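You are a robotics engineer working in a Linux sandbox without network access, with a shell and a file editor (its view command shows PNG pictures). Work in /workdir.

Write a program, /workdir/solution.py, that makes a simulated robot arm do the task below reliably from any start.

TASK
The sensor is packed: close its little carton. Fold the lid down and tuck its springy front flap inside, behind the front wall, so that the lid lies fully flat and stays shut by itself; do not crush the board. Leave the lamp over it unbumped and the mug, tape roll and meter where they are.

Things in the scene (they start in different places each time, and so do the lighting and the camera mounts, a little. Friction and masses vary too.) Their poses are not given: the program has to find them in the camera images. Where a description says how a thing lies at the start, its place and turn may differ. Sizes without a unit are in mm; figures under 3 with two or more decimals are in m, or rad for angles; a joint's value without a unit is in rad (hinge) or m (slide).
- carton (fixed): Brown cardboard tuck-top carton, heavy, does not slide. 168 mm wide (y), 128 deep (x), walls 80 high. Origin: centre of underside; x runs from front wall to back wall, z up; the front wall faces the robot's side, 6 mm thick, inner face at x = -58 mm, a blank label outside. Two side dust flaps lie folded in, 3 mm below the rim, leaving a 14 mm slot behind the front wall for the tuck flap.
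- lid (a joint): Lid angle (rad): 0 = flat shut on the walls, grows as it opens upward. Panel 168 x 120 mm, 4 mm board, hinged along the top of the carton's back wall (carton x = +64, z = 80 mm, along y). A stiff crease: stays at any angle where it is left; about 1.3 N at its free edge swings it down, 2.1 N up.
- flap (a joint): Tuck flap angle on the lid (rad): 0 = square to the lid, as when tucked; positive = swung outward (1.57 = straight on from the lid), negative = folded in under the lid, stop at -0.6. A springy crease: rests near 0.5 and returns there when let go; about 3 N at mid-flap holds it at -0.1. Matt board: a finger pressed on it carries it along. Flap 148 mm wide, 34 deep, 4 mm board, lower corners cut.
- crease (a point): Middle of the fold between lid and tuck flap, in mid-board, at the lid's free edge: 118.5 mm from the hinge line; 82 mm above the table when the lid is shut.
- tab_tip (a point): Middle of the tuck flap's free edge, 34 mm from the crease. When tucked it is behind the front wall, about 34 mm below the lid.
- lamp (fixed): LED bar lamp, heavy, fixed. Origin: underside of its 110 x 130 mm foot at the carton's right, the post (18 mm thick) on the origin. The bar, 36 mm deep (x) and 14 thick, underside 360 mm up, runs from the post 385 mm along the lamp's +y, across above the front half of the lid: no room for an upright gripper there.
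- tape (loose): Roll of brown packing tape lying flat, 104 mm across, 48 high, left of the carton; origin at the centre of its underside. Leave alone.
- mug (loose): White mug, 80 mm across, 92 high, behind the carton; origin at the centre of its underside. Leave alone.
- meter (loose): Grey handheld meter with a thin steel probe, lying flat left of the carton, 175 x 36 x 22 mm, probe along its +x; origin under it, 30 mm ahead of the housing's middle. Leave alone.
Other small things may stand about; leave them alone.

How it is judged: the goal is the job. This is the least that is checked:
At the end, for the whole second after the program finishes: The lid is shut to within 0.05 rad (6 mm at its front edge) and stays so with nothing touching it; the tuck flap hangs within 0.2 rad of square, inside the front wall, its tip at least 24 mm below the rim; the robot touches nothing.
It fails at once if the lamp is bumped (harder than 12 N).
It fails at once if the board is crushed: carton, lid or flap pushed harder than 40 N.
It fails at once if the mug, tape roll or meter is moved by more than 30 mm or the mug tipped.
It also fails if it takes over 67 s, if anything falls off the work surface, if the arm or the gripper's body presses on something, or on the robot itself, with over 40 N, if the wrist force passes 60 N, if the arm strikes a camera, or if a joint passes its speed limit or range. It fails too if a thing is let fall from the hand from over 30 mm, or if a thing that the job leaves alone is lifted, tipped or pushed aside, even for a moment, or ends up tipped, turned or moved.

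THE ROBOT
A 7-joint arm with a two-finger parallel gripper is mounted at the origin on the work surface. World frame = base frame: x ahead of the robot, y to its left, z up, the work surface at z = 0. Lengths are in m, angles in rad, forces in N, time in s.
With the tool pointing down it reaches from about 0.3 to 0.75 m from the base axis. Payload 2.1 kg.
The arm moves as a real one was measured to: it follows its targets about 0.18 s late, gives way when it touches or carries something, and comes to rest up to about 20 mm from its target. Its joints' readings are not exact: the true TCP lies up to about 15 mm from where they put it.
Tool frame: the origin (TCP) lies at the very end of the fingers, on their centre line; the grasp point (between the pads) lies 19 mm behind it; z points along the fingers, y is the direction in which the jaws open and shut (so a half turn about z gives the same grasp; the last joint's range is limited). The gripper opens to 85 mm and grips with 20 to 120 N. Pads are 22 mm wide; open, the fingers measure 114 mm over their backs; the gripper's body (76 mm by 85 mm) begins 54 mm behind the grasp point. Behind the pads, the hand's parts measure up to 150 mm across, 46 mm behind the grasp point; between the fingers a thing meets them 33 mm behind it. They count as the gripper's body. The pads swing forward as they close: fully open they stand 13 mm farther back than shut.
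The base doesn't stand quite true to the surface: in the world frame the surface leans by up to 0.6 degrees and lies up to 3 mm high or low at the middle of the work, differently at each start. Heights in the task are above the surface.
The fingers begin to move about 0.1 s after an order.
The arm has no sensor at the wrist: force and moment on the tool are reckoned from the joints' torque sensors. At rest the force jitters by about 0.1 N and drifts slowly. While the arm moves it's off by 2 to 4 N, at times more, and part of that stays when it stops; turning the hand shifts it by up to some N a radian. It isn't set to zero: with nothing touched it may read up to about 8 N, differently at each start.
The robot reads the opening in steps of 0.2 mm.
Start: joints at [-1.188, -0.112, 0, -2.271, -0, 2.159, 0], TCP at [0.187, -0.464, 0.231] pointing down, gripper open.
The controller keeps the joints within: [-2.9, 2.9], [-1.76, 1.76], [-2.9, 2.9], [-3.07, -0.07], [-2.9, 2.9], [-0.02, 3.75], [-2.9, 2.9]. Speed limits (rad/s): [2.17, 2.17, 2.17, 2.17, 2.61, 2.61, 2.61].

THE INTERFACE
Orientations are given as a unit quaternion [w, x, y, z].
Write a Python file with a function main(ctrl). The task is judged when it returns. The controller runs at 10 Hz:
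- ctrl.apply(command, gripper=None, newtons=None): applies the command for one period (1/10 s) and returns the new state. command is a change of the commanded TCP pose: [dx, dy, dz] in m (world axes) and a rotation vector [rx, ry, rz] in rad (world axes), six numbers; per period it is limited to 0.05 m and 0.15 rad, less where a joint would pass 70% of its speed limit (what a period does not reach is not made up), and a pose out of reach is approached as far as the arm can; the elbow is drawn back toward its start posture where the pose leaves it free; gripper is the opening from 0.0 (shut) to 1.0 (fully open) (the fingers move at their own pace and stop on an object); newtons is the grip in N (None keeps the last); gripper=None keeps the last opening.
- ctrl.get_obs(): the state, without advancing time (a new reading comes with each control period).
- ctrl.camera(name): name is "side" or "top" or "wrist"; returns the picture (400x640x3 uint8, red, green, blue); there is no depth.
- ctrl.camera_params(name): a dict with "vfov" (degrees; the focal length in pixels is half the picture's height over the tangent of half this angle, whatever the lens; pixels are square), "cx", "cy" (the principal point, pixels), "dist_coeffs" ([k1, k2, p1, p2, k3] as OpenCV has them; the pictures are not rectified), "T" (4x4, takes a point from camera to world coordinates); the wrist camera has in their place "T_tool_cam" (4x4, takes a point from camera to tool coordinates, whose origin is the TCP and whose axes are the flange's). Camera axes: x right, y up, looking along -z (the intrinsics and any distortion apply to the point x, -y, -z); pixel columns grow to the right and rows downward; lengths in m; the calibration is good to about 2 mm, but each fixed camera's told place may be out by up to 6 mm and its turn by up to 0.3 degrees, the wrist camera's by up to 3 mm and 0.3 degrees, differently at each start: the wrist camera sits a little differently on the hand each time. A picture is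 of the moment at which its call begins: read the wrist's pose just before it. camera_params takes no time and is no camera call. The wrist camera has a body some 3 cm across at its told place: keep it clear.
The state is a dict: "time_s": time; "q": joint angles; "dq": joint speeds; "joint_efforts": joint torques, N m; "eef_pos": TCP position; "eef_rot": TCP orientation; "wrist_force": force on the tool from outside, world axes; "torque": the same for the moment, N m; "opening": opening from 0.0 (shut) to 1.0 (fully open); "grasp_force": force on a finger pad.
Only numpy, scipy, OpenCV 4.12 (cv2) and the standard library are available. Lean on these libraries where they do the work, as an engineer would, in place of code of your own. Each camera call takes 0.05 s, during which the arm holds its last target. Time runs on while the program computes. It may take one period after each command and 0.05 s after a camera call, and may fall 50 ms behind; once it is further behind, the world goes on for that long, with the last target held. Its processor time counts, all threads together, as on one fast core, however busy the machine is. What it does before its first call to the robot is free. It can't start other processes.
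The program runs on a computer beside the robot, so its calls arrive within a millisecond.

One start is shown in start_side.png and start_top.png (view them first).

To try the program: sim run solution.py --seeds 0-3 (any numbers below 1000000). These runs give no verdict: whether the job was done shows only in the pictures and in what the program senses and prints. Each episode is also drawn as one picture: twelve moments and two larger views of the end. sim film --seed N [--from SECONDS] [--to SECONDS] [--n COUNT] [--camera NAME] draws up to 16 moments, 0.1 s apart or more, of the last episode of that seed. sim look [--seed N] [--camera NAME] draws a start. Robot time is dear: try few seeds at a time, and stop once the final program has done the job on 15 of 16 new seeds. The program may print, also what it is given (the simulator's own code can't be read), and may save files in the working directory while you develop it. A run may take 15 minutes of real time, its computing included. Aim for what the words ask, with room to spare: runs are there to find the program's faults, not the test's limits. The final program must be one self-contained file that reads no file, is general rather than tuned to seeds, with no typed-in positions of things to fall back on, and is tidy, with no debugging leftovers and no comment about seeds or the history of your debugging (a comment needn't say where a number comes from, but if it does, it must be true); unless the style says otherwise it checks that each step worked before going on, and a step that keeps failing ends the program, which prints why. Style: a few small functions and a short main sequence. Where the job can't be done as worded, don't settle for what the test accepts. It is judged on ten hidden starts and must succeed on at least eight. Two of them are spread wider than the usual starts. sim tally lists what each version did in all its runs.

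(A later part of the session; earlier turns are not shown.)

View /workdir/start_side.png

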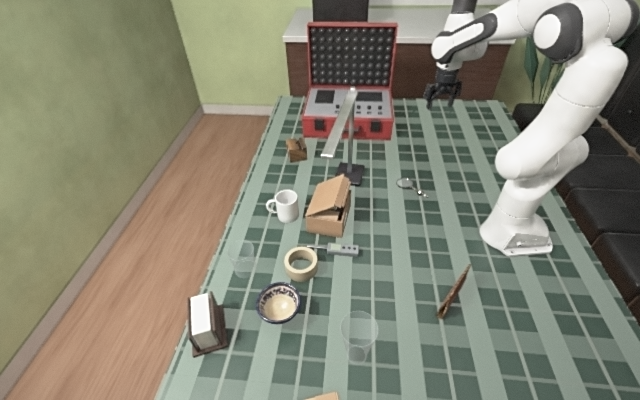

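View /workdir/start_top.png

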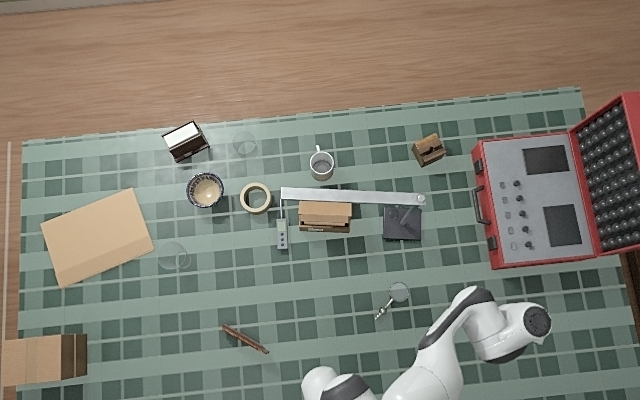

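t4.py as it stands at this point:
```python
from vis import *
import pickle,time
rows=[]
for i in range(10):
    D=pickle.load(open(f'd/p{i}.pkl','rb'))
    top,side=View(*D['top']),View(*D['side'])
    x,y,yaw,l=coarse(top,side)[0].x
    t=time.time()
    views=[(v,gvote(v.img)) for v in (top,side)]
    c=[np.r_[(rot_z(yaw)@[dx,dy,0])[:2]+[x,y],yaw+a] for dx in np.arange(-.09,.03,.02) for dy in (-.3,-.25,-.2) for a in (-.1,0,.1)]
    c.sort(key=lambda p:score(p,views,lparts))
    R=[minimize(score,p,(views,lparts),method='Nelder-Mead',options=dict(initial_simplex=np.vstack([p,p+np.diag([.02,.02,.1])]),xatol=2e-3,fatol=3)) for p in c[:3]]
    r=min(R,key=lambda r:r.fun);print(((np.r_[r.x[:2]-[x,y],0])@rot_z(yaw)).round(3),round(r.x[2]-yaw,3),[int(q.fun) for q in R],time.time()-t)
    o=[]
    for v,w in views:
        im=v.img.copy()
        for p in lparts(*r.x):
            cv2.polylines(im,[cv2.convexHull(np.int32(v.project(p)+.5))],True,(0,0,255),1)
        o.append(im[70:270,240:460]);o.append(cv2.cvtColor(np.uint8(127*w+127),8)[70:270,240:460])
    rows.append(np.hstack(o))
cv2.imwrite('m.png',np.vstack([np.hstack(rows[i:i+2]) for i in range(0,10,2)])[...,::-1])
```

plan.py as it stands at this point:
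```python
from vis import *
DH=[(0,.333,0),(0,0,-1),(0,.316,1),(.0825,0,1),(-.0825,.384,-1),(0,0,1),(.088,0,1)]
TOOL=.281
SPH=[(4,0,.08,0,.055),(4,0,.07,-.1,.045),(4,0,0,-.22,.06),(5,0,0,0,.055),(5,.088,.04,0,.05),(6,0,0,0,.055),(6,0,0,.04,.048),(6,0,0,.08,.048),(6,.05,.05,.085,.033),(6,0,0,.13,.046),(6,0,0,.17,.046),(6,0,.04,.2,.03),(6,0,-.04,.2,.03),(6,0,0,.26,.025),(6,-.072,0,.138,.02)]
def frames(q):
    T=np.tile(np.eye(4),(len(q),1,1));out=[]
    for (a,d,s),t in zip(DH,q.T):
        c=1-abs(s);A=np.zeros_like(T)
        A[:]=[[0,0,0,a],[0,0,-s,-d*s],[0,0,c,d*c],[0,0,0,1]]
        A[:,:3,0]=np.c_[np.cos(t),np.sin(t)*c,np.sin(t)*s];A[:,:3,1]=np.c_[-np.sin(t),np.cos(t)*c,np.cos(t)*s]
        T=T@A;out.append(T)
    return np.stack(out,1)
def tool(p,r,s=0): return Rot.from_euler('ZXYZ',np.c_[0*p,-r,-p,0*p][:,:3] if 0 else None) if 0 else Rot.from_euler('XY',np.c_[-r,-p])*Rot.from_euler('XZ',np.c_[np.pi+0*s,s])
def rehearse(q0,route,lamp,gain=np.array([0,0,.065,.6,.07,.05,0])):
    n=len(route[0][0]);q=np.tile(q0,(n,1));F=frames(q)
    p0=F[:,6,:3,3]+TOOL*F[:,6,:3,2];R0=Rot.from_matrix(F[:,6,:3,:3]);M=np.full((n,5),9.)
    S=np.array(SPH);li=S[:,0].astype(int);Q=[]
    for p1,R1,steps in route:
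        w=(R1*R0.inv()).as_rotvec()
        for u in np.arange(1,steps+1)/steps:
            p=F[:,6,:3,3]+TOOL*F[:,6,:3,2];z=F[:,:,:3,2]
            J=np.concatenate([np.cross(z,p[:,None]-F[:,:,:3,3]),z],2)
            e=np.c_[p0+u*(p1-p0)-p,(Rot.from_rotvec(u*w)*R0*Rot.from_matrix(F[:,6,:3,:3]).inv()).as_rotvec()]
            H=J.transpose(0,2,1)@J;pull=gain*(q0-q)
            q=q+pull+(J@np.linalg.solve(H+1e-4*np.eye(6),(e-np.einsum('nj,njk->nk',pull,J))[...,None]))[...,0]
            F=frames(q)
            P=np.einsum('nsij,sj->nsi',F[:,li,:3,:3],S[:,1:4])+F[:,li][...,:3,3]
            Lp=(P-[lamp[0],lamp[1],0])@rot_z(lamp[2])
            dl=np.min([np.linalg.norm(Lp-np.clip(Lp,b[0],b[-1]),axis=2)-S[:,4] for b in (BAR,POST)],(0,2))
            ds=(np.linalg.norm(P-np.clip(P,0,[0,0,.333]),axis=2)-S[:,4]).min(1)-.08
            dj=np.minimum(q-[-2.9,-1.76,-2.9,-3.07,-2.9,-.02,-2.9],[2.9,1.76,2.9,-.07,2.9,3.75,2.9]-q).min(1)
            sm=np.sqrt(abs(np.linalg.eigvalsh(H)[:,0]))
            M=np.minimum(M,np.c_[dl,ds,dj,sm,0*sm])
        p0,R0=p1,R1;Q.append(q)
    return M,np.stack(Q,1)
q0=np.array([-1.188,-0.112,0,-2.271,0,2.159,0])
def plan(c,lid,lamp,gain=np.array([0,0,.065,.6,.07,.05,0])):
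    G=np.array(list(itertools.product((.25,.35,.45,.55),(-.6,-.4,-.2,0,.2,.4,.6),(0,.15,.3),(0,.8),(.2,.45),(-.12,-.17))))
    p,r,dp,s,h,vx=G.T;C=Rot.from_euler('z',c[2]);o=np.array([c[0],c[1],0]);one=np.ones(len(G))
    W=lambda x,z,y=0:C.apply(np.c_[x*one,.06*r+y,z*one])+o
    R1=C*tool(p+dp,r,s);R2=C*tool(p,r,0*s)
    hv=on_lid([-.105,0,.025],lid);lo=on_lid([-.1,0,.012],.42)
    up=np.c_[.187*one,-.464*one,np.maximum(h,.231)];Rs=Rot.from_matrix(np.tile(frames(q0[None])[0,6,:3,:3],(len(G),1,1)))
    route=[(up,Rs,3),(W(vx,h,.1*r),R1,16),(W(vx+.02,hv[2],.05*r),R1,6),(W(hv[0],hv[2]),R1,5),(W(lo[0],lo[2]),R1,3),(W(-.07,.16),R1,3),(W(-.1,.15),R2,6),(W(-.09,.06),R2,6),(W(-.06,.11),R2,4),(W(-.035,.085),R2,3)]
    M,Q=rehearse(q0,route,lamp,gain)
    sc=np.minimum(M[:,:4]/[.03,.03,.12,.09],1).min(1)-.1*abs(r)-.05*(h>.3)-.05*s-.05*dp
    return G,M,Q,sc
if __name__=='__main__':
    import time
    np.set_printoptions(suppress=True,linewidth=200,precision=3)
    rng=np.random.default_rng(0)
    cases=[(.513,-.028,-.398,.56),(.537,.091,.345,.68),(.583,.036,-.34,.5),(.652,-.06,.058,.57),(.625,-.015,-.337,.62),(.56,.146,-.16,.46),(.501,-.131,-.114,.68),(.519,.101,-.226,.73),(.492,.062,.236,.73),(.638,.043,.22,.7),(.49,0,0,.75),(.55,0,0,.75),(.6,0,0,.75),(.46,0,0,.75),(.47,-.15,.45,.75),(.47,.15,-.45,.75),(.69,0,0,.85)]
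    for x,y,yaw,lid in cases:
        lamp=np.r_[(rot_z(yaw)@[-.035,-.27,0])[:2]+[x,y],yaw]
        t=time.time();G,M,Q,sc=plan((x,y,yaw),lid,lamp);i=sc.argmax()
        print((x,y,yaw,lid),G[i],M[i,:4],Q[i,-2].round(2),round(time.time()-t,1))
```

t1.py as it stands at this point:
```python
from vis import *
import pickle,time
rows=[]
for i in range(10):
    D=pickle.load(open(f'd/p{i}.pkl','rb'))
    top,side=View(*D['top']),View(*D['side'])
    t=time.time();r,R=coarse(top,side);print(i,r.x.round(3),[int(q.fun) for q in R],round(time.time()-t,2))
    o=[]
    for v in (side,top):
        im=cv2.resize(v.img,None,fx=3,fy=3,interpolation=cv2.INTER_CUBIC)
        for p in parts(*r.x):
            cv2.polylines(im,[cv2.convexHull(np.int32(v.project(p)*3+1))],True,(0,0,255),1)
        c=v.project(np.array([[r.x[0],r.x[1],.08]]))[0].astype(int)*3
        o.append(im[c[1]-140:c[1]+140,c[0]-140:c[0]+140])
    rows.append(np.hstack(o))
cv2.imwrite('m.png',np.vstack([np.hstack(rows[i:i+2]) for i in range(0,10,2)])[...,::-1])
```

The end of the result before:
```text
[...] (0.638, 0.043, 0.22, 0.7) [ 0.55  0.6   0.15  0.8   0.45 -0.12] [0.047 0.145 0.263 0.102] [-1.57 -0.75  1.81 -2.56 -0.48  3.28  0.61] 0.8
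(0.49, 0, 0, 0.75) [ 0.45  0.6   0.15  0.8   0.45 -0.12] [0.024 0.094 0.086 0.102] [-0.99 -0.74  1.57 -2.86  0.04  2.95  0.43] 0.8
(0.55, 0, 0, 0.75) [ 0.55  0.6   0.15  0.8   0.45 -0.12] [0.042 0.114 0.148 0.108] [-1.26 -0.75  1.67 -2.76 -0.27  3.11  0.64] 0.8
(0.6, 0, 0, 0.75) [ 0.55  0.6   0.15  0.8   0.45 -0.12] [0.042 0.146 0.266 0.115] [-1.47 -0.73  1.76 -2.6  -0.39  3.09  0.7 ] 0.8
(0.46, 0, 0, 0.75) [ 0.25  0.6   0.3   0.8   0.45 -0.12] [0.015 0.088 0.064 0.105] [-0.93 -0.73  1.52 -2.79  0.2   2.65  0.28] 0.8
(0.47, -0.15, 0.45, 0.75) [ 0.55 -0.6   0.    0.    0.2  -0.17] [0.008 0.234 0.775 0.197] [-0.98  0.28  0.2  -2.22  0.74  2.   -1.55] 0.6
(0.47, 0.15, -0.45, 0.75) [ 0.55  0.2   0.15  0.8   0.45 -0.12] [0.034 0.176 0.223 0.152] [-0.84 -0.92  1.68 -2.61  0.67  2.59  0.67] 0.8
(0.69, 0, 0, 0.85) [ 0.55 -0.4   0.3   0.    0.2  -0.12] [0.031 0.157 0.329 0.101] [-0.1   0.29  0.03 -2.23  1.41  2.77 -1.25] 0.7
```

```bash
cd /workdir; cat > solution.py <<'E'
"""Close a tuck-top carton with the tip of the shut gripper.

Find the carton and the lamp, choose hand tilts that suit both, lower the lid part way,
feel for the front wall, fold the flap in and carry it down into the slot, press the lid flat.
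"""
import itertools

import cv2
import numpy as np
from scipy.optimize import differential_evolution, minimize
from scipy.spatial.transform import Rotation as Rot

cv2.setNumThreads(1)
X, Y, Z = np.eye(3)


class Failed(Exception):
    """A step did not work; the message says why."""


# ---------------------------------------------------------------- shapes

def box(*ranges):
    return np.array(list(itertools.product(*ranges)), float)


BODY = box((-.064, .064), (-.084, .084), (0, .08))
LID = box((-.12, 0), (-.084, .084), (0, .004))              # from the hinge
FLAP = box((-.002, .002), (-.074, .074), (-.028, 0))        # from the crease, above the cut corners
BAR = box((-.018, .018), (-.012, .385), (.36, .374))
POST = box((-.009, .009), (-.009, .009), (0, .36))
FOOT = box((-.055, .055), (-.065, .065), (0, .012))
HAND = np.array([(-.012, side * y, z) for side in (-1, 1)   # shut hand's outline, tool frame
                 for y, z in ((.014, .005), (.042, -.022), (.075, -.075))])
HINGE, CREASE = np.array([.064, 0, .08]), np.array([-.1185, 0, .002])
WALL_X = -.064                      # outer face of the front wall
PAD = .011                          # half the fingertip's width
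FLAP_REST, FLAP_FOLDED = .5, -.27   # folded: its tip comes down in the middle of the slot
LID_READY, LID_TUCKED, LID_SHUT = .38, .225, .035


def turn(axis, angle):
    return cv2.Rodrigues(axis * angle)[0]


def on_lid(points, lid):
    return HINGE + np.asarray(points) @ turn(Y, lid).T


def on_flap(points, lid, flap):
    return on_lid(CREASE + np.asarray(points) @ turn(Y, flap).T, lid)


def place(points, pose):
    """Points of a thing that stands at pose (x, y, z, yaw), in the world."""
    return np.asarray(points) @ turn(Z, pose[3]).T + pose[:3]


def carton_parts(pose, lid, flap=FLAP_REST):
    return place(np.vstack([BODY, on_lid(LID, lid), on_flap(FLAP, lid, flap)]), pose)


def lamp_parts(pose):
    return place(np.vstack([BAR, POST, FOOT]), pose)


# ---------------------------------------------------------------- seeing

def tool_pose(state):
    return np.array(state["eef_pos"]), Rot.from_quat(np.roll(state["eef_rot"], -1))


class View:
    """A rectified picture as votes per pixel (+1 for, -1 against) on 'board' and on 'grey'."""

    def __init__(self, ctrl, name):
        lens = ctrl.camera_params(name)
        pos, rot = tool_pose(ctrl.get_obs())
        picture = ctrl.camera(name)
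        focal = len(picture) / 2 / np.tan(np.radians(lens["vfov"]) / 2)
        self.K = np.array([[focal, 0, lens["cx"]], [0, focal, lens["cy"]], [0, 0, 1]])
        picture = cv2.undistort(picture, self.K, np.asarray(lens["dist_coeffs"]))
        r, g, b = cv2.split(cv2.GaussianBlur(picture.astype(np.float32), (0, 0), .7))
        red, yellow = (r - g) / (r + g + b + 15), (g - b) / (r + g + b + 15)
        self.board = np.clip((red - .007) / .025, -1, 1)
        self.board[(red > 0) & ((yellow < .015) | (red > 2.5 * yellow))] = -.25
        self.grey = np.clip(2 - np.hypot(red, yellow / 2) / .018, -1, 1)
        if name == "wrist":
            tool = np.block([[rot.as_matrix(), pos[:, None]], [0, 0, 0, 1]])
            self.T = tool @ lens["T_tool_cam"]
            hand = self.project(rot.apply(HAND) + pos)
            cv2.fillConvexPoly(self.board, cv2.convexHull(np.int32(hand)), 0)
        else:
            self.T = np.asarray(lens["T"])

    def project(self, points):
        rays = (points - self.T[:3, 3]) @ self.T[:3, :3] * [1, -1, -1] @ self.K.T
        return rays[:, :2] / np.maximum(rays[:, 2:], .01)

    def at_height(self, pixel, z):
        ray = self.T[:3, :3] @ (np.linalg.solve(self.K, [*pixel, 1]) * [1, -1, -1])
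        return self.T[:3, 3] + ray * (z - self.T[2, 3]) / ray[2]

    def votes_under(self, corners, colour):
        """The votes inside the silhouette of some boxes (eight corners each)."""
        votes, pixels = getattr(self, colour), self.project(corners)
        size = np.array(votes.shape[::-1])
        lo = np.clip(pixels.min(0) - 2, 0, size - 1).astype(int)
        hi = np.clip(pixels.max(0) + 3, lo + 1, size).astype(int)
        mask = np.zeros((hi - lo)[::-1], np.uint8)
        for part in np.int32((pixels - lo) * 16).reshape(-1, 8, 2):
            cv2.fillConvexPoly(mask, cv2.convexHull(part), 255, cv2.LINE_AA, 4)
        return votes[lo[1]:hi[1], lo[0]:hi[0]] * mask / 255


def fit_silhouette(what, views, colour, shape, guesses, steps):
    """The parameters for which shape(parameters) best covers the pixels of that colour."""
    def cost(p):
        return -sum(float(v.votes_under(shape(p), colour).sum()) for v in views)

    def descend(p):
        simplex = np.vstack([p, p + np.diag(steps)])
        return minimize(cost, p, method="Nelder-Mead",
                        options=dict(initial_simplex=simplex, xatol=1e-3, fatol=3)).x

    if not len(guesses):
        raise Failed(f"cannot see the {what}")
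    best = descend(min(map(descend, sorted(np.array(guesses), key=cost)[:3]), key=cost))
    covered = sum(float(abs(v.votes_under(shape(best), colour)).sum()) for v in views)
    if -cost(best) <= .4 * covered:
        raise Failed(f"nothing in the pictures matches the {what}")
    return best


def survey(ctrl):
    """The carton's pose, its lid angle and the lamp's pose, from the fixed cameras."""
    views = top, _ = View(ctrl, "top"), View(ctrl, "side")
    _, _, stats, centres = cv2.connectedComponentsWithStats(np.uint8(top.board > .9))
    spots = [top.at_height(c, .09) for c in centres[1:][stats[1:, cv2.CC_STAT_AREA] > 150]]
    guesses = [(x + dx, y, yaw, .6) for x, y, _ in spots if .3 < np.hypot(x, y) < .85 and abs(y) < x
               for dx in (0, .025) for yaw in (-.5, 0, .5)]
    found = fit_silhouette("carton", views, "board", lambda p: carton_parts(np.insert(p[:3], 2, 0), p[3]),
                           guesses, [.02, .02, .2, .2])
    carton = np.insert(found[:3], 2, 0)
    guesses = [(*place([x, y, 0], carton)[:2], carton[3] + yaw) for x in np.arange(-.09, .04, .02)
               for y in (-.33, -.28, -.23, -.18) for yaw in (-.12, 0, .12)]
    lamp = fit_silhouette("lamp", views, "grey", lambda p: lamp_parts(np.insert(p, 2, 0)),
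                          guesses, [.02, .02, .1])
    return carton, found[3], np.insert(lamp, 2, 0)


def look(ctrl, carton, lid, flap=FLAP_REST):
    """The carton's pose as the hand sees it, and its lid angle."""
    guesses = [(*carton, lid + change) for change in (-.08, 0, .08)]
    found = fit_silhouette("carton", [View(ctrl, "wrist")], "board",
                           lambda p: carton_parts(p[:4], p[4], flap), guesses, [.005, .005, .005, .03, .06])
    if np.linalg.norm(found[:3] - carton[:3]) > .035:
        raise Failed("the wrist camera does not find the carton where it was")
    return found[:4], found[4]


# ---------------------------------------------------------------- planning

# The arm's links (a, d, sine of the twist), and balls (link, x, y, z, radius) around forearm and hand.
LINKS = [(0, .333, 0), (0, 0, -1), (0, .316, 1), (.0825, 0, 1), (-.0825, .384, -1), (0, 0, 1), (.088, 0, 1)]
TOOL_LENGTH = .281
BALLS = np.array([(4, 0, .08, 0, .055), (4, 0, .07, -.1, .045), (4, 0, 0, -.22, .06), (5, 0, 0, 0, .055),
                  (5, .088, .04, 0, .05), (6, 0, 0, 0, .052), (6, 0, 0, .04, .048), (6, 0, 0, .08, .048),
                  (6, .05, .05, .085, .033), (6, 0, 0, .13, .046), (6, 0, 0, .17, .046), (6, 0, .04, .2, .03),
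                  (6, 0, -.04, .2, .03), (6, 0, 0, .26, .025), (6, -.072, 0, .138, .02)])
JOINT_RANGE = np.array([(-2.9, 2.9), (-1.76, 1.76), (-2.9, 2.9), (-3.07, -.07), (-2.9, 2.9), (-.02, 3.75),
                        (-2.9, 2.9)])
POSTURE_PULL = np.array([0, 0, .065, .6, .07, .05, 0])   # the controller's, fitted to logged motions
PRESS_SPOT = np.array([-.108, 0, .004])                  # on top of the lid, near its free edge
FLAP_SPOT = np.array([-.002, 0, -.016])                  # on the flap's outer face
WALL_SPOT = np.array([WALL_X, 0, .069])
LOOKOUT = np.array([-.085, 0, .155])


def link_frames(q):
    """The frames of all links, for many joint vectors at once."""
    frames, frame = [], np.eye(4)
    for (a, d, s), angle in zip(LINKS, q.T):
        c = 1 - abs(s)
        joint = np.tile(np.eye(4), (len(q), 1, 1))
        joint[:, 0, 0] = joint[:, 1, 1] = np.cos(angle)
        joint[:, 1, 0], joint[:, 0, 1] = np.sin(angle), -np.sin(angle)
        frame = frame @ np.array([[1, 0, 0, a], [0, c, -s, -d * s], [0, s, c, d * c], [0, 0, 0, 1]]) @ joint
        frames.append(frame)
    return np.stack(frames, 1)


def spare_room(q, frames, lamp):
    """The least room to the lamp, the arm's own column and the joint limits, as shares of what is ample."""
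    own = frames[:, BALLS[:, 0].astype(int)]
    balls = np.einsum("nbij,bj->nbi", own[..., :3, :3], BALLS[:, 1:4]) + own[..., :3, 3]

    def gap(points, lo, hi):
        return (np.linalg.norm(points - np.clip(points, lo, hi), axis=2) - BALLS[:, 4]).min(1)

    at_lamp = (balls - lamp[:3]) @ turn(Z, lamp[3])
    return np.min([gap(at_lamp, BAR[0], BAR[-1]) / .035, gap(at_lamp, POST[0], POST[-1]) / .045,
                   (gap(balls, 0, .333 * Z) - .08) / .05,
                   np.minimum(q - JOINT_RANGE[:, 0], JOINT_RANGE[:, 1] - q).min(1) / .1], 0)


def rehearse(q_start, route, lamp):
    """Follow many routes of legs (position, rotation, periods) as the controller would.

    Returns each route's least spare room; nearness to a singular posture counts as lack of room.
    """
    q = np.tile(q_start, (len(route[0][0]), 1))
    frames, least = link_frames(q), np.inf
    for goal, goal_rot, periods in route:
        for left in range(periods, 0, -1):
            axes, origins = frames[..., :3, 2], frames[..., :3, 3]
            tcp = origins[:, 6] + TOOL_LENGTH * axes[:, 6]
            Jt = np.concatenate([np.cross(axes, tcp[:, None] - origins), axes], 2)
            JJt = Jt.transpose(0, 2, 1) @ Jt + 1e-4 * np.eye(6)
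            to_go = np.c_[goal - tcp, (goal_rot * Rot.from_matrix(frames[:, 6, :3, :3]).inv()).as_rotvec()]
            pull = POSTURE_PULL * (q_start - q)
            twist = to_go / left - np.einsum("nj,njk->nk", pull, Jt)
            q = q + pull + (Jt @ np.linalg.solve(JJt, twist[..., None]))[..., 0]
            frames = link_frames(q)
            agility = np.sqrt(np.linalg.eigvalsh(JJt)[:, 0])
            least = np.minimum(least, np.minimum(spare_room(q, frames, lamp), agility / .09))
    return least


class Stance:
    """How the hand is held to the carton: pitched back, leaning sideways and spun about its own axis."""

    def __init__(self, pitch, lean, spin=0.):
        angles = np.stack(np.broadcast_arrays(np.pi - lean, pitch, spin), -1)
        self.rot = Rot.from_euler("XYZ", angles)
        self.shift = np.multiply.outer(.05 * lean, Y)       # work nearer the side the hand leans to
        self.front = self.rot.apply(PAD * X)                # the fingertip's edge that faces the carton

    def pose(self, carton, point, edge=0):
        """The TCP pose that puts the fingertip's front (+1) or back (-1) edge on a point of the carton."""
        return place(point + self.shift - edge * self.front, carton), Rot.from_rotvec(carton[3] * Z) * self.rot


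def lid_hover(lid):
    """Points for the fingertip before and above the lid's free edge."""
    above = on_lid(PRESS_SPOT, lid)
    above[2] = on_lid(CREASE, lid)[2] + .016
    return above - .06 * X + .01 * Z, above


def plan(state, carton, lid, lamp):
    """The way in and the stances for lowering the lid and for tucking that leave the most room."""
    start, start_rot = tool_pose(state)

    def unpack(p):
        lowering, tucking = Stance(*p[:3]), Stance(*p[3:5])
        gate = lowering.pose(carton, p[5:8].T)
        rise = start + np.multiply.outer(np.maximum(p[7] - start[2], 0), Z), start_rot
        return [rise, gate, lowering.pose(carton, p[[5, 6, 8]].T)], lowering, tucking

    def cost(p):
        way_in, lowering, tucking = unpack(p)
        poses = way_in + [lowering.pose(carton, point, -1)
                          for point in (*lid_hover(lid), on_lid(PRESS_SPOT, LID_READY))]
        poses += [tucking.pose(carton, *spot) for spot in (
            (LOOKOUT, 0), (WALL_SPOT - .02 * X, 1), (on_flap(FLAP_SPOT, LID_READY, FLAP_FOLDED), 1),
            (LOOKOUT, 0), (lid_hover(LID_TUCKED)[1], -1))]
        periods = 2, 14, 5, 5, 3, 3, 7, 6, 5, 4, 4
        room = rehearse(np.array(state["q"]), [(*pose, n) for pose, n in zip(poses, periods)], lamp)
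        return -np.minimum(room, 1) + .3 * p[4] ** 2 + .1 * p[1] ** 2 + .2 * p[7] + .03 * p[2]

    bounds = [(.25, .85), (-.8, .8), (0, 1.2), (.28, .55), (-.6, .6),
              (-.2, -.1), (-.15, .22), (.2, .46), (.17, .24)]
    best = differential_evolution(cost, bounds, popsize=14, maxiter=24, tol=0, seed=0, polish=False,
                                  vectorized=True, updating="deferred")
    if best.fun > 0:
        raise Failed("no safe way to the carton past the lamp")
    return unpack(best.x)


# ---------------------------------------------------------------- moving

class Arm:
    """Moves the shut hand along straight lines, feeding back what friction makes it fall short."""
    FOLLOW = .36                                    # share of its lag that the arm makes up in a period
    GAIN_I = np.repeat([.4, .06], 3)
    GAIN_P = np.repeat([.6, 0], 3)
    MAX_FORCE = 25

    def __init__(self, ctrl):
        self.ctrl, self.state = ctrl, ctrl.get_obs()
        self.pos, self.rot = tool_pose(self.state)
        self.lag, self.error = np.zeros(6), np.zeros(6)
        self.tare()

    def tare(self):
        self.zero = np.array(self.state["wrist_force"])

    def force(self):
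        return self.state["wrist_force"] - self.zero

    def offset(self, pos, rot):
        """From the present target to a pose."""
        return np.r_[pos - self.pos, (rot * self.rot.inv()).as_rotvec()]

    def step(self, change):
        error = -self.offset(*tool_pose(self.state)) - self.lag
        command = change + self.GAIN_I * error + self.GAIN_P * (error - self.error)
        self.state, self.error = self.ctrl.apply(command, gripper=0., newtons=40), error
        self.pos, self.rot = self.pos + change[:3], Rot.from_rotvec(change[3:]) * self.rot
        self.lag = (self.lag + change) * (1 - self.FOLLOW)

    def give_way(self):
        """Take the present position for the target, and so stop pushing."""
        change = np.r_[self.offset(*tool_pose(self.state))[:3], 0, 0, 0]
        self.state = self.ctrl.apply(change - self.GAIN_P * self.error)
        self.pos = self.pos + change[:3]
        self.lag[:3] = self.error[:3] = 0

    def move(self, pose, speed=.08, settle=0, until=None):
        """Go to a pose. until = (direction, newtons) stops at that resistance; returns whether it did."""
        way = self.offset(*pose)
        seconds = max(np.linalg.norm(way[:3]) / speed, np.linalg.norm(way[3:]) / .6, .1)
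        done = np.linspace(0, 1, int(np.ceil(10 * seconds)) + 1)
        if speed > .04:
            done = (1 - np.cos(np.pi * done)) / 2
        for share in np.r_[np.diff(done), np.zeros(settle)]:
            self.step(share * way)
            if until and -self.force() @ until[0] > until[1]:
                self.give_way()
                return True
            if np.linalg.norm(self.force()) > self.MAX_FORCE:
                self.give_way()
                raise Failed("the hand ran into something")
        return False


# ---------------------------------------------------------------- the job

def lower_lid(arm, stance, carton, lid):
    """Draw the lid down by its top until the flap hangs a little above the rim."""
    arm.move(stance.pose(carton, lid_hover(lid)[1], -1), settle=2)
    for angle in np.linspace(lid, LID_READY, 4):
        arm.move(stance.pose(carton, on_lid(PRESS_SPOT, angle), -1), .04)
    arm.move((arm.pos, arm.rot), settle=3)
    arm.move(stance.pose(carton, lid_hover(LID_READY)[1], -1))


def inspect(arm, stance, carton, lid, flap=FLAP_REST):
    arm.move(stance.pose(carton, LOOKOUT), settle=5)
    return look(arm.ctrl, carton, lid, flap)


def feel_wall(arm, stance, carton):
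    """Touch the front wall; returns the carton's pose moved along its x to agree with the touch."""
    ahead = turn(Z, carton[3]) @ X
    arm.move(stance.pose(carton, WALL_SPOT + [-.025, 0, .05], 1))
    arm.move(stance.pose(carton, WALL_SPOT - .012 * X, 1), settle=3)
    arm.tare()
    if not arm.move(stance.pose(carton, WALL_SPOT + .012 * X, 1), .01, 3, until=(ahead, 6)):
        raise Failed("the fingertip does not meet the front wall")
    shift = (arm.pos - stance.pose(carton, WALL_SPOT, 1)[0]) @ ahead
    arm.move(stance.pose(carton, WALL_SPOT + [-.025, 0, .01], 1))
    return carton + np.r_[shift * ahead, 0]


def tuck_flap(arm, stance, carton, lid):
    """Fold the flap in with the fingertip and carry it down until the fingertip meets the rim."""
    def touch(lid, flap, clear=0.):
        return stance.pose(carton, on_flap(FLAP_SPOT - clear * X, lid, flap), 1)

    arm.move(stance.pose(carton, on_flap(FLAP_SPOT, lid, FLAP_REST) + [-.03, 0, .015], 1))
    arm.move(touch(lid, FLAP_REST, .007), .05, settle=2)
    arm.tare()
    for flap in np.linspace(FLAP_REST, FLAP_FOLDED, 4):
        arm.move(touch(lid, flap), .015)
    arm.move(touch(lid, FLAP_FOLDED), settle=4)
    for angle in np.linspace(lid, .11, 5)[1:]:
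        if arm.move(touch(angle, FLAP_FOLDED), .012, until=(-Z, 8)):
            break
    arm.move((arm.pos + turn(Z, carton[3]) @ [-.015, 0, .004], arm.rot), .03, settle=2)


def press_lid(arm, stance, carton, lid):
    """Press the lid down until it bears on the walls."""
    arm.move(stance.pose(carton, lid_hover(lid)[1], -1), settle=2)
    arm.tare()
    arm.move(stance.pose(carton, on_lid(PRESS_SPOT, .07), -1), .03, until=(-Z, 10))
    seated = arm.move(stance.pose(carton, on_lid(PRESS_SPOT, -.1), -1), .012, 3, until=(-Z, 10))
    arm.move((arm.pos, arm.rot), settle=3)
    arm.move((arm.pos + .02 * Z, arm.rot), .05)
    return seated


def close_carton(ctrl):
    carton, lid, lamp = survey(ctrl)
    way_in, lowering, tucking = plan(ctrl.get_obs(), carton, lid, lamp)
    arm = Arm(ctrl)
    for pose in way_in:
        arm.move(pose, .2)
    arm.move(lowering.pose(carton, lid_hover(lid)[0], -1), .12, settle=5)
    carton, lid = look(ctrl, carton, lid)
    if lid > LID_READY + .04:
        lower_lid(arm, lowering, carton, lid)
    carton, lid = inspect(arm, tucking, carton, min(lid, LID_READY))

    for _ in range(3):
        tuck_flap(arm, tucking, feel_wall(arm, tucking, carton), lid)
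        carton, lid = inspect(arm, tucking, carton, LID_TUCKED, 0)
        if lid < LID_TUCKED:
            break
    else:
        raise Failed("the flap does not go into the slot")

    for _ in range(3):
        seated = press_lid(arm, tucking, carton, lid)
        carton, lid = inspect(arm, tucking, carton, LID_SHUT, 0)
        if seated and lid < LID_SHUT:
            return lid
    raise Failed("the lid does not stay flat")


def main(ctrl):
    try:
        print(f"Carton closed; the lid is seen at {close_carton(ctrl):.3f} rad.")
    except Failed as why:
        print(f"Stopped: {why}.")
E
cat > off.py <<'E'
import pickle,time,numpy as np,cv2
import solution as S
np.set_printoptions(suppress=True,linewidth=200,precision=3)
class Fake:
    def __init__(s,D): s.D=D
    def camera(s,n): return s.D[n][0]
    def camera_params(s,n): return s.D[n][1]
    def get_obs(s): return s.D['obs']
de=S.differential_evolution;last={}
def de2(cost,*a,**k):
    r=de(cost,*a,**k);p=r.x;last['x']=p;last['room']=-(r.fun-(.3*p[4]**2+.1*p[1]**2+.2*p[7]+.03*p[2]));return r
S.differential_evolution=de2
if __name__=='__main__':
  for i in range(10):
    c=Fake(pickle.load(open(f'd/p{i}.pkl','rb')));t=time.time()
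    r=S.survey(c);t1=time.time();S.plan(c.get_obs(),*r);print(i,r[0],round(r[1],2),last['x'],round(last['room'],2),round(t1-t,1),round(time.time()-t1,1))
  for x,y,yaw,lid in [(.49,0,0,.75),(.55,0,0,.75),(.6,0,0,.75),(.46,0,0,.75),(.47,-.15,.45,.75),(.47,.15,-.45,.75),(.47,-.15,-.45,.75),(.47,.15,.45,.75),(.69,0,0,.9)]:
    ca=np.array([x,y,0,yaw]);lamp=np.r_[S.place([-.04,-.27,0],ca),yaw]
    try:S.plan(c.get_obs(),ca,lid,lamp)
    except S.Failed as e:print(e)
    print(ca,lid,last['x'],round(last['room'],2))
E
OMP_NUM_THREADS=1 python3 off.py
```

```text
0 [ 0.512 -0.026  0.    -0.414] 0.59 [ 0.738 -0.037  1.18   0.547 -0.148 -0.155  0.142  0.425  0.198] 1.0 0.5 4.8
1 [0.536 0.092 0.    0.384] 0.69 [ 0.791 -0.209  0.005  0.545 -0.202 -0.179 -0.12   0.209  0.201] 1.0 0.4 4.7
2 [ 0.582  0.037  0.    -0.345] 0.5 [ 0.735  0.075  0.015  0.54   0.227 -0.195  0.128  0.323  0.204] 1.0 0.3 4.4
3 [ 0.65  -0.061  0.     0.048] 0.59 [ 0.806 -0.223  0.02   0.549 -0.202 -0.114 -0.136  0.211  0.182] 1.0 0.3 4.2
4 [ 0.625 -0.015  0.    -0.349] 0.63 [ 0.751  0.255  0.03   0.55   0.356 -0.158  0.188  0.272  0.183] 1.0 0.4 4.2
5 [ 0.56   0.147  0.    -0.18 ] 0.51 [ 0.8   -0.236  0.051  0.544 -0.178 -0.199  0.172  0.362  0.171] 1.0 0.3 3.3
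6 [ 0.501 -0.131  0.    -0.123] 0.67 [ 0.605 -0.289  0.175  0.432 -0.27  -0.188 -0.148  0.203  0.236] 1.0 0.3 3.1
7 [ 0.52   0.101  0.    -0.222] 0.72 [ 0.846 -0.063  0.687  0.548 -0.287 -0.148  0.167  0.353  0.212] 1.0 0.4 3.7
8 [0.489 0.062 0.    0.255] 0.74 [ 0.707 -0.331  0.061  0.484 -0.316 -0.136 -0.15   0.202  0.217] 1.0 0.4 3.1
9 [0.637 0.04  0.    0.263] 0.68 [ 0.758 -0.174  0.035  0.526 -0.244 -0.123 -0.122  0.201  0.179] 1.0 0.3 3.7
[0.49 0.   0.   0.  ] 0.75 [ 0.709 -0.361  0.334  0.543 -0.301 -0.115 -0.134  0.201  0.202] 0.66
[0.55 0.   0.   0.  ] 0.75 [ 0.814 -0.362  0.036  0.493 -0.285 -0.102 -0.148  0.202  0.218] 0.79
[0.6 0.  0.  0. ] 0.75 [ 0.837 -0.326  0.164  0.543 -0.279 -0.12  -0.097  0.226  0.224] 0.93
[0.46 0.   0.   0.  ] 0.75 [ 0.615 -0.517  0.358  0.418 -0.303 -0.126 -0.144  0.252  0.175] 0.59
[ 0.47 -0.15  0.    0.45] 0.75 [ 0.805 -0.006  0.012  0.549 -0.34  -0.153 -0.13   0.206  0.197] 0.4
[ 0.47  0.15  0.   -0.45] 0.75 [ 0.785 -0.277  0.676  0.524 -0.335 -0.107  0.132  0.445  0.213] 0.98
[ 0.47 -0.15  0.   -0.45] 0.75 [ 0.613  0.264  0.599  0.385 -0.363 -0.152  0.187  0.284  0.203] 0.41
[0.47 0.15 0.   0.45] 0.75 [ 0.817 -0.208  0.003  0.549 -0.318 -0.107 -0.145  0.216  0.209] 0.65
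[0.69 0.   0.   0.  ] 0.9 [ 0.848 -0.345  0.336  0.541 -0.318 -0.128 -0.082  0.204  0.238] 1.0
```

```bash
cd /workdir; cat > hook.py <<'E'

# ---- development wrapper
import pickle as _pk
_main,_look,_plan,_survey=main,look,plan,survey
_R=dict(log=[],looks=[],marks=[])
class _C:
    def __init__(s,c): s.c=c
    def __getattr__(s,n): return getattr(s.c,n)
    def camera(s,n):
        o=s.c.get_obs();im=s.c.camera(n);_R['last']=(im,s.c.camera_params(n),o)
        if n!='wrist':_R[n]=_R['last']
        return im
def survey(c):
    r=_survey(c);_R['survey']=r;print('survey',r[0].round(3),round(r[1],2),r[2].round(3));return r
def look(c,*a):
    r=None
    try: r=_look(c,*a)
    finally: _R['looks'].append((_R['last'],a,r))
    print('look t=%.1f'%c.get_obs()['time_s'],r[0].round(4),round(r[1],3));return r
_de=differential_evolution
def differential_evolution(*a,**k):
    r=_de(*a,**k);print('plan',r.x.round(2),round(r.fun,2));return r
_step=Arm.step
def _s(s,ch):
    _step(s,ch);_R['log'].append((s.pos.copy(),s.lag.copy(),s.state,s.force()))
Arm.step=_s
def _wrap(n):
    f=globals()[n]
    def g(arm,*a):
        t=arm.state['time_s'];r=f(arm,*a);_R['marks'].append((n,t,arm.state['time_s'],a[1]))
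        print(n,'%.1f-%.1f'%(t,arm.state['time_s']),np.round((r[:3]-a[1][:3])@turn(Z,r[3])*1e3,1) if n=='feel_wall' else r);return r
    globals()[n]=g
for _n in('lower_lid','feel_wall','tuck_flap','press_lid'):_wrap(_n)
def main(ctrl):
    try:_main(_C(ctrl))
    finally:
        if _R['log']:
            q=np.array([l[2]['q'] for l in _R['log']]);r=spare_room(q,link_frames(q),_R['survey'][2])
            print('room %.2f at %.1f'%(r.min(),_R['log'][r.argmin()][2]['time_s']),q[r.argmin()].round(2))
        import glob
        n=len(glob.glob('/workdir/d/r*.pkl'));print('rec',n);_pk.dump(_R,open(f'/workdir/d/r{n}.pkl','wb'))
E
cat > go.sh <<'E'
cat solution.py hook.py > dev.py; sim run dev.py --seeds $1
E
cat > show.py <<'E'
import sys,pickle,numpy as np,cv2,solution as S
from off import Fake
rows=[]
for n in sys.argv[1:]:
    R=pickle.load(open(f'd/r{n}.pkl','rb'));row=[]
    for (im,par,o),a,r in R['looks'][:4]:
        v=S.View(Fake({'wrist':(im,par),'obs':o}),'wrist')
        u=cv2.undistort(im,v.K,par['dist_coeffs']);u=np.uint8(255*(u/255)**.7)
        if r is not None:
          for p in v.project(S.carton_parts(r[0],r[1],*a[2:])).reshape(3,8,2):
            cv2.polylines(u,[cv2.convexHull(np.int32(p*16))],True,(0,0,255),1,8,4)
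        row.append(np.hstack([u[::-1,::-1],cv2.cvtColor(np.uint8(127+127*v.board),8)[::-1,::-1]]) if len(sys.argv)==2 else cv2.resize(u[::-1,::-1],None,fx=.75,fy=.75,interpolation=3))
    if len(sys.argv)==2: rows=row
    else: rows.append(np.hstack(row+[0*row[0]]*(4-len(row))))
cv2.imwrite('m.png',np.vstack(rows)[...,::-1])
E
cat > tr.py <<'E'
import sys,pickle,numpy as np,solution as S
np.set_printoptions(suppress=True,linewidth=200)
R=pickle.load(open(f'd/r{sys.argv[1]}.pkl','rb'));t0,t1,k=map(float,sys.argv[2:5])
c=[m[3] for m in R['marks'] if m[0]=='tuck_flap'];c=c[0] if c else R['survey'][0];C=S.turn(S.Z,c[3])
for p,lag,o,f in R['log'][::int(k)]:
    if t0<=o['time_s']<=t1: print('%.1f'%o['time_s'],((o['eef_pos']-c[:3])@C*1e3).round(1),((o['eef_pos']-p+lag[:3])@C*1e3).round(1),(f@C).round(1))
E
sh go.sh 2; python3 show.py 0
```

View /workdir/m.png

```text
seed 2: ran (34.41 s, 2.71 s of it while the program computed)
  peaks (forces smoothed over 0.04 s; joint_speed as a share of its limit): {'wrist_N': 16.74, 'joint_speed': 0.63}
  printed:
    survey [ 0.583  0.037  0.    -0.342] 0.5 [ 0.471 -0.211  0.    -0.391]
    plan [ 0.65  0.13  0.02  0.55  0.28 -0.15  0.2   0.28  0.2 ] -0.92
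    look t=9.8 [ 0.582   0.0309  0.0082 -0.3339] 0.499
    lower_lid 9.6-12.6 None
    look t=14.0 [ 0.5827  0.0304  0.0081 -0.3342] 0.453
    feel_wall 13.8-17.3 [-3.2 -0.   0. ]
    tuck_flap 17.3-25.3 None
    look t=26.9 [ 0.5825  0.031   0.008  -0.3337] 0.155
    press_lid 26.8-31.5 True
    look t=33.1 [ 0.5825  0.0308  0.0081 -0.3313] -0.004
    Carton closed; the lid is seen at -0.004 rad.
    room 0.96 at 10.7 [-1.42 -0.37  1.55 -2.54 -0.55  3.03  1.09]
    rec 0
seed 2 drawn, picture: /workdir/pics/film_13_2.png
1 run
```

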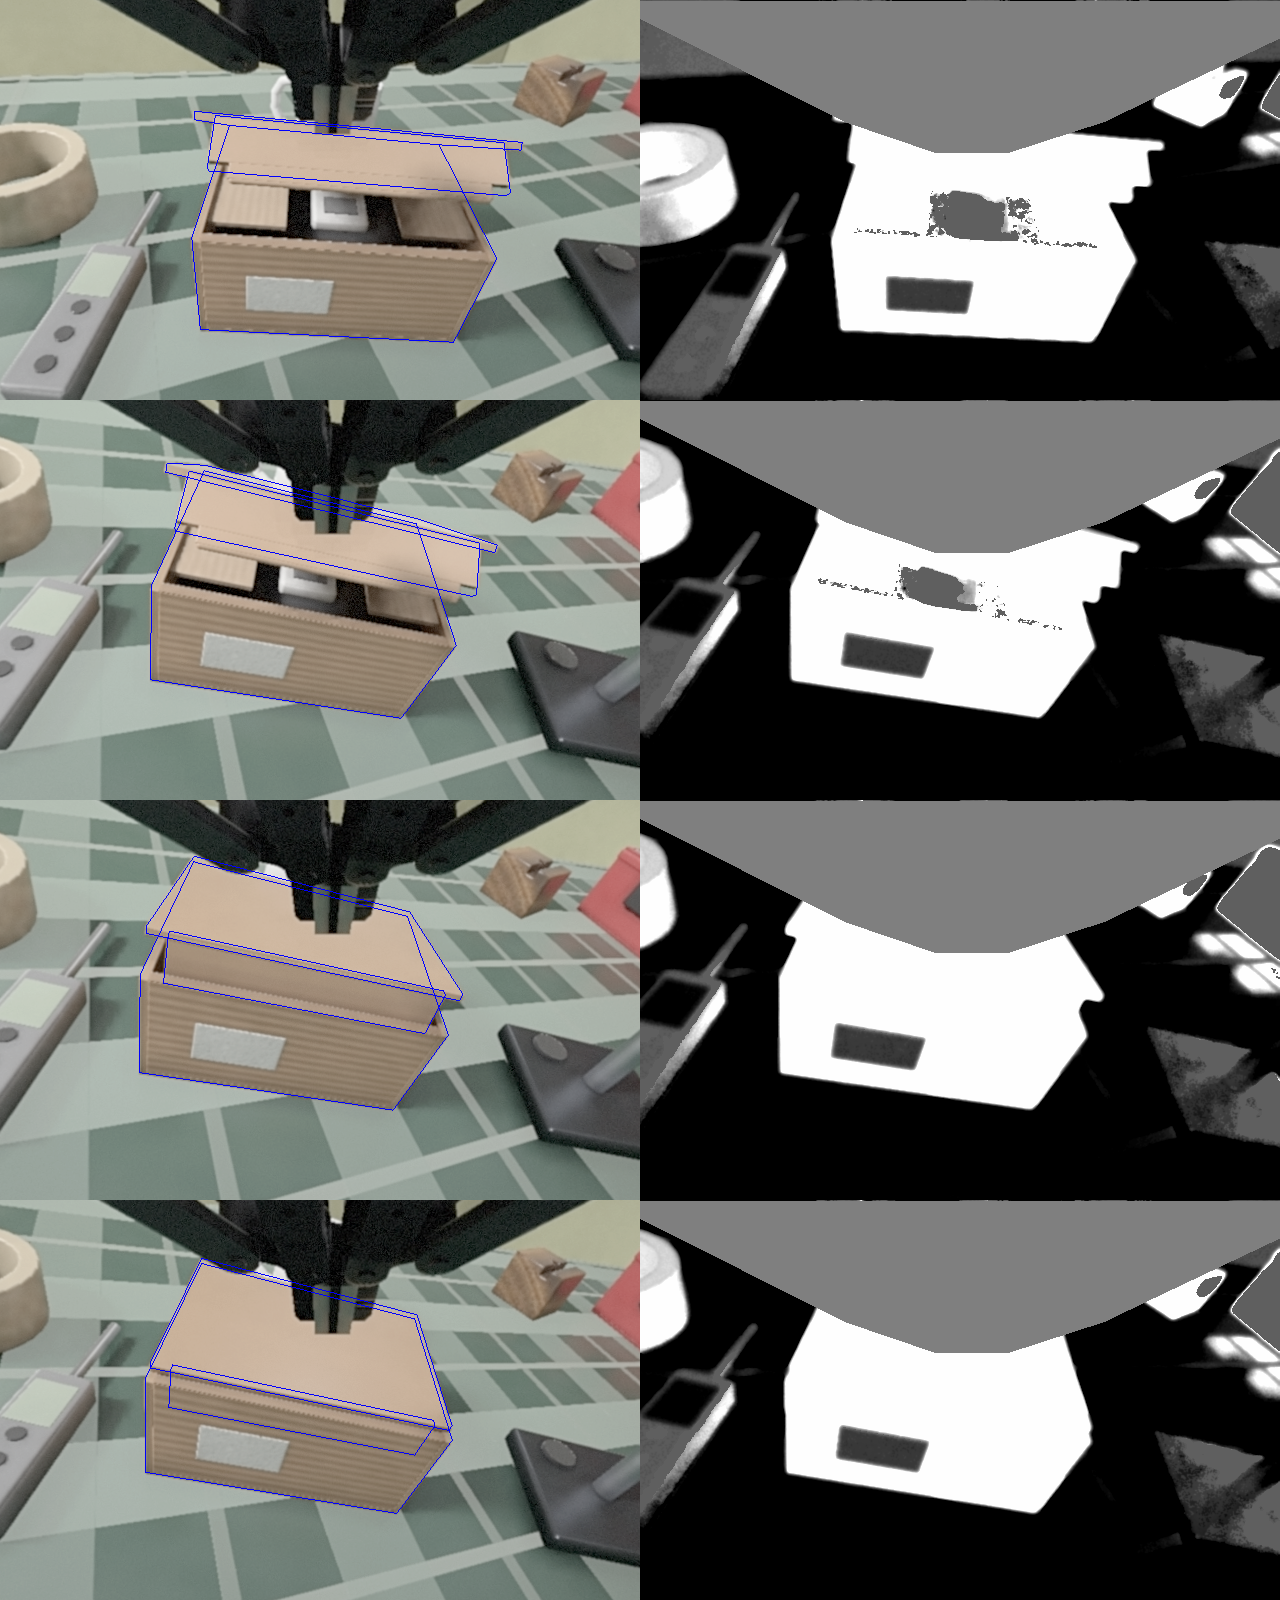

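```bash
cd /workdir; python3 tr.py 0 9 32 2; sim film --seed 2 --from 10 --to 25 --n 16 --camera wrist
```

```text
9.0 [-90.3  23.6 156.8] [-5.6 -6.6 -9.1] [-2.2 -0.8 -0. ]
9.2 [-80.2  12.3 163.5] [ 1.  -8.2 -0.7] [-0.6 -0.3  0.1]
9.4 [-78.7  19.8 166.4] [1.1 3.2 2.7] [-0.9  0.2  0.7]
9.6 [-80.2  21.9 165.2] [-1.   6.9  1.9] [-1.6  0.3  1.4]
9.9 [-79.3  16.6 163.8] [-4.   2.6  0.7] [-1.6  2.5 -0.1]
10.2 [-70.1   7.3 160.5] [-8.  -5.  -2.1] [-3.   0.  -0.2]
10.3 [-44.    4.1 156.4] [-0.5 -6.1 -5.6] [-1.8  0.8 -0.7]
10.6 [-17.5  10.1 161.5] [11.4  1.4  0. ] [0.1 0.6 0.4]
10.8 [-14.2  14.8 166.6] [8.1 6.8 5.3] [0.6 0.6 0. ]
10.9 [-23.3  13.3 160.6] [-3.7  5.6  3.1] [ 0.4  1.3 -0. ]
11.2 [-26.1   8.1 148.5] [-7.5  0.5 -3. ] [-1.1  3.1  0.6]
11.3 [-21.5   2.5 139.3] [-3.1 -5.1 -5.9] [-0.8  0.5 -0. ]
11.6 [-18.5   6.8 139.8] [ 1.1 -0.7 -0.6] [-1.6  0.5  0.5]
11.8 [-19.8  11.7 139. ] [1.5 4.2 2.8] [0.5 1.1 1.4]
11.9 [-21.1  11.5 136. ] [1.6 4.  3.2] [0.2 1.7 3.3]
12.2 [-22.4  11.1 133.5] [0.9 3.6 2.1] [-0.4  3.4  1.7]
12.3 [-22.8   9.  132.1] [ 0.7  1.5 -0.4] [1.2 2.7 2.2]
12.6 [-21.5   5.1 135.5] [ 2.1 -2.4 -5.5] [-1.   1.1 -0.6]
12.8 [-20.2   1.9 151.1] [ 7.  -6.   5.2] [-0.6  1.2 -0.2]
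12.9 [-35.5  10.1 152. ] [4.4 0.8 2.9] [1.1 2.3 0.8]
13.2 [-63.8  15.4 147.8] [-6.   4.1 -4. ] [-0.8  1.3  0.5]
13.3 [-80.2  12.5 154.9] [-8.2 -0.4  1.1] [-0.2  1.1 -0.2]
13.6 [-82.2   7.8 154.9] [-3.9 -5.8  0.4] [-1.6  1.6  0.5]
13.8 [-80.2   9.9 151.7] [ 0.6 -4.  -3.2] [-0.3  1.5 -0.8]
14.1 [-79.1  16.5 154.5] [3.1 2.6 0.4] [-0.6  1.1 -0.9]
14.3 [-80.4  16.4 153.3] [5.  2.9 8.5] [0.5 1.3 0.4]
14.5 [-90.1  12.9 132.5] [ 0.  -0.   2.8] [ 0.5  1.9 -0.7]
14.7 [-100.7   12.1  106.1] [ -7.8  -0.4 -13.1] [-0.4  1.9 -0.8]
14.9 [-97.2   9.8 105.8] [-5.3 -2.6 -0.9] [-1.9  0.9  1.3]
15.1 [-87.4  14.5  97.1] [0.8 2.2 8. ] [-1.4  3.1  1.1]
15.3 [-81.1  12.9  72.8] [ 3.6  0.6 -1.8] [ 0.2  1.3 -1. ]
15.5 [-80.5   7.7  60.2] [ 2.7 -4.5 -7.8] [-1.2  1.4  1.2]
15.7 [-81.9  14.9  63.9] [ 0.4  2.7 -1.5] [ 0.8  0.9 -0.8]
15.9 [-81.3  17.9  67.6] [-0.7  5.6  3.3] [-0.2  1.5 -0.2]
16.1 [-78.7  13.1  67.7] [0.1 0.9 3.9] [0.2 1.3 0.9]
16.3 [-77.3   7.2  64.7] [-0.4 -5.   1.1] [ 1.8  0.3 -0.9]
16.5 [-79.4   9.3  60.8] [-4.5 -2.9 -2.8] [ 1.4  1.4 -0.2]
16.7 [-75.3  14.9  62.5] [-2.3  2.6 -1. ] [ 1.3  1.1 -0.5]
17.0 [-73.4  15.3  62.9] [ 1.2  0.3 -0.6] [-8.1 -2.3  6.6]
17.2 [-74.1  15.8  64.8] [ 9.   1.9 -2.8] [ 0.9  0.3 -1.7]
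17.4 [-84.5  16.2  75.9] [5.7 3.3 4. ] [1.3 0.4 0.4]
17.6 [-99.3  15.1  79.5] [-6.2  2.6 -2.3] [ 0.5  0.6 -1. ]
17.8 [-92.7   6.4  95.8] [ 1.6 -5.9 -3.7] [0.4 0.6 0.1]
18.0 [-88.7   5.6 125.8] [ 6.2 -6.6  7.9] [2.1 0.3 1.4]
18.2 [-99.4  18.2 134.8] [-4.9  6.   6.8] [1.6 1.7 0.5]
18.4 [-99.   12.9 128.3] [-10.2   0.7  -2. ] [-1.1  2.3  0.5]
18.6 [-80.4   0.1 121.4] [ -1.  -12.1  -7.2] [ 0.1  0.6 -0.4]
18.8 [-62.5  10.2 125.7] [11.  -2.  -1.5] [ 1.3  0.8 -1.8]
19.0 [-66.   24.  130.1] [ 4.7 11.7  3.9] [-1.5  0.6 -0.3]
19.2 [-74.   18.3 126.1] [-5.3  6.1  1.7] [-2.1  0.9  0.1]
19.4 [-71.4   4.8 120.4] [-4.5 -7.4 -2. ] [-0.4 -0.3 -1.1]
19.6 [-65.9   4.3 116.5] [-0.8 -7.9 -3.8] [-2.8 -1.5 -0.8]
19.8 [-63.4  16.8 118. ] [ 0.1  4.6 -0.1] [ 0.1 -0.8 -0.3]
20.0 [-62.7  18.1 118.2] [-1.2  5.8  2. ] [-1.3  2.1 -0.9]
20.2 [-59.9  13.8 115.8] [-0.7  1.6  1.2] [-3.7  1.1  0.3]
20.4 [-57.9  13.1 112.4] [-0.6  0.9 -1.1] [-3.4  0.8  0.7]
20.6 [-57.9  13.2 111.7] [-1.4  0.9 -1.4] [-2.9  1.1  0.8]
20.8 [-57.8  13.1 111.8] [-1.6  0.9 -1.1] [-4.   1.3 -0.1]
21.0 [-57.8  13.2 111.8] [-1.4  1.  -0.1] [-3.7  1.1 -0.1]
21.2 [-57.6  13.1 111.3] [-0.8  0.9  1.2] [-3.6  1.5  1.3]
21.4 [-57.4  13.3 109.2] [-0.1  1.   1. ] [-3.6  1.3  1.9]
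21.6 [-57.7  13.3 106.6] [0.3 1.1 0.6] [-3.9  0.9  2.5]
21.8 [-57.9  13.4 104.9] [0.6 1.2 1. ] [-4.4  0.8  2.6]
22.0 [-58.2  13.4 103. ] [0.9 1.2 1.2] [-3.1 -0.4  2.5]
22.2 [-59.2  13.4 100. ] [0.3 1.2 0.4] [-5.2  1.3  2.7]
22.4 [-60.1  13.4  97.5] [-0.1  1.1 -0. ] [-4.3  1.7  2.1]
22.6 [-60.6  13.4  95.5] [-0.1  1.2  0.2] [-4.4  0.4  1.5]
22.8 [-61.1  13.4  93.4] [-0.2  1.2  0.3] [-4.6  1.   2.7]
23.0 [-61.6  13.4  90.8] [-0.5  1.1 -0.1] [-5.4  3.   2.6]
23.2 [-62.   13.3  88.5] [-0.6  1.1 -0.2] [-5.6  2.3  3.4]
23.4 [-62.2  13.3  86.5] [-0.5  1.1 -0. ] [-6.6  4.1  2.3]
23.6 [-62.4  13.3  84.3] [-0.5  1.   0. ] [-6.1  3.3  3. ]
23.8 [-62.6  13.2  81.9] [-0.6  1.  -0.1] [-7.3  2.9  2.5]
24.0 [-62.8  13.2  79.6] [-0.6  0.9 -0.2] [-6.1  5.   3.1]
24.2 [-62.8  13.2  77.6] [-0.5  0.9 -0. ] [-6.   5.1  4.3]
24.4 [-62.5  13.2  77.2] [-0.1  1.   1.8] [-8.6  3.8  8.7]
24.7 [-62.4  13.3  77. ] [ 2.5  0.1 -0.8] [-9.8  2.4 10.8]
24.9 [-64.7  13.   77.2] [ 4.1 -0.2 -1.7] [-2.7  2.7  3. ]
25.1 [-68.    1.5  78.6] [  5.3 -11.7  -1.4] [-0.7 -0.3 -2.3]
25.3 [-74.7   5.2  80.9] [ 1.  -8.   0.1] [ 0.  -0.5 -2.1]
25.5 [-82.5  15.   79.9] [-5.6  1.8 -4.1] [-2.5 -0.5 -0.7]
25.7 [-76.8  10.8  88.9] [ 1.1 -2.5 -6.1] [-0.1 -0.5 -2.2]
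25.9 [-69.6   6.2 116.9] [ 9.6 -7.2  4.1] [ 0.4 -1.6 -1.9]
26.1 [-80.   17.9 140.9] [0.3 4.3 9.2] [-0.9  0.6 -1.7]
26.3 [-85.6  22.8 151. ] [-4.4  9.1  6. ] [-2.1 -0.2 -1.6]
26.5 [-81.1   8.  151.8] [ 0.4 -5.8  0.8] [ 0.5 -0.8 -1.3]
26.7 [-81.5   5.5 148.3] [ 0.1 -8.3 -5. ] [-1.1 -2.  -0.6]
27.0 [-83.4  19.  151.3] [-2.3  5.2 -2.6] [-1.4 -0.6 -1.5]
27.2 [-80.3  17.3 152.8] [-6.3  3.2  3.1] [-2.8  0.3 -0.2]
27.4 [-63.9   6.  140.3] [-4.2 -8.6 -0.3] [-1.1 -1.  -0. ]
27.6 [-38.4   8.9 123.5] [ 6.2 -6.4 -7.5] [-1.2 -1.1 -1.6]
27.8 [-27.   21.3 124.5] [ 8.9  5.6 -0.9] [ 0.3 -1.3  0.5]
28.0 [-30.8  27.1 127.7] [ 1.7 11.3  5.5] [ 1.   2.5 -0.6]
28.2 [-36.9  18.  120.6] [-5.7  2.1  3. ] [-0.4  0.8  0.1]
28.4 [-35.5  10.6 111.2] [-4.6 -5.3 -1.3] [ 0.3  1.4 -0.3]
28.6 [-33.5  11.9 104.3] [-2.6 -4.  -2.9] [ 1.   0.6 -0.9]
28.8 [-32.5  19.4 102.5] [-1.3  3.5  0.7] [0.8 0.8 0.7]
29.0 [-31.3  19.6  99.5] [-0.1  3.7  1.7] [-1.4  2.2  1.6]
29.2 [-28.5  18.1  97.3] [2.8 2.2 2.4] [-0.4  1.   2.1]
29.4 [-28.4  17.7  94.7] [3.  1.8 2.4] [-0.5  1.7  1.1]
29.6 [-29.   17.6  91.6] [2.4 1.7 1.7] [0.9 2.9 1.4]
29.8 [-30.2  16.7  88.2] [1.3 0.8 0.7] [0.6 1.9 1.5]
30.0 [-31.5  15.4  85. ] [ 0.1 -0.5 -0.2] [0.9 1.  1.4]
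30.2 [-31.5  15.4  83.8] [ 0.1 -0.5  0.9] [-0.1  2.1  4.5]
30.4 [-31.4  15.5  83.3] [ 0.2 -0.4  2.7] [-2.8  1.   9.8]
30.7 [-31.3  15.6  83. ] [ 0.1 -0.  -0.1] [-6.8 -0.1 14.6]
30.9 [-31.2  15.6  83. ] [ 0.2 -0.1 -0. ] [-6.6  0.4 13.8]
31.1 [-31.2  15.5  83. ] [ 0.2 -0.1 -0.7] [-6.7  0.4 13.4]
31.3 [-31.1  15.6  83.8] [ 0.3  0.  -5.9] [-4.   0.8  4.5]
31.5 [-29.1  12.9  91.9] [ 2.3 -2.7 -5.2] [ 0.9  1.2 -2.1]
31.7 [-28.   12.7 105.3] [ 5.4 -2.9  2.6] [ 0.4  0.4 -0.3]
31.9 [-36.2  16.8 111.6] [ 4.8  1.5 -0.2] [ 1.1  1.3 -2.4]
picture: /workdir/pics/part_0_2.png
```

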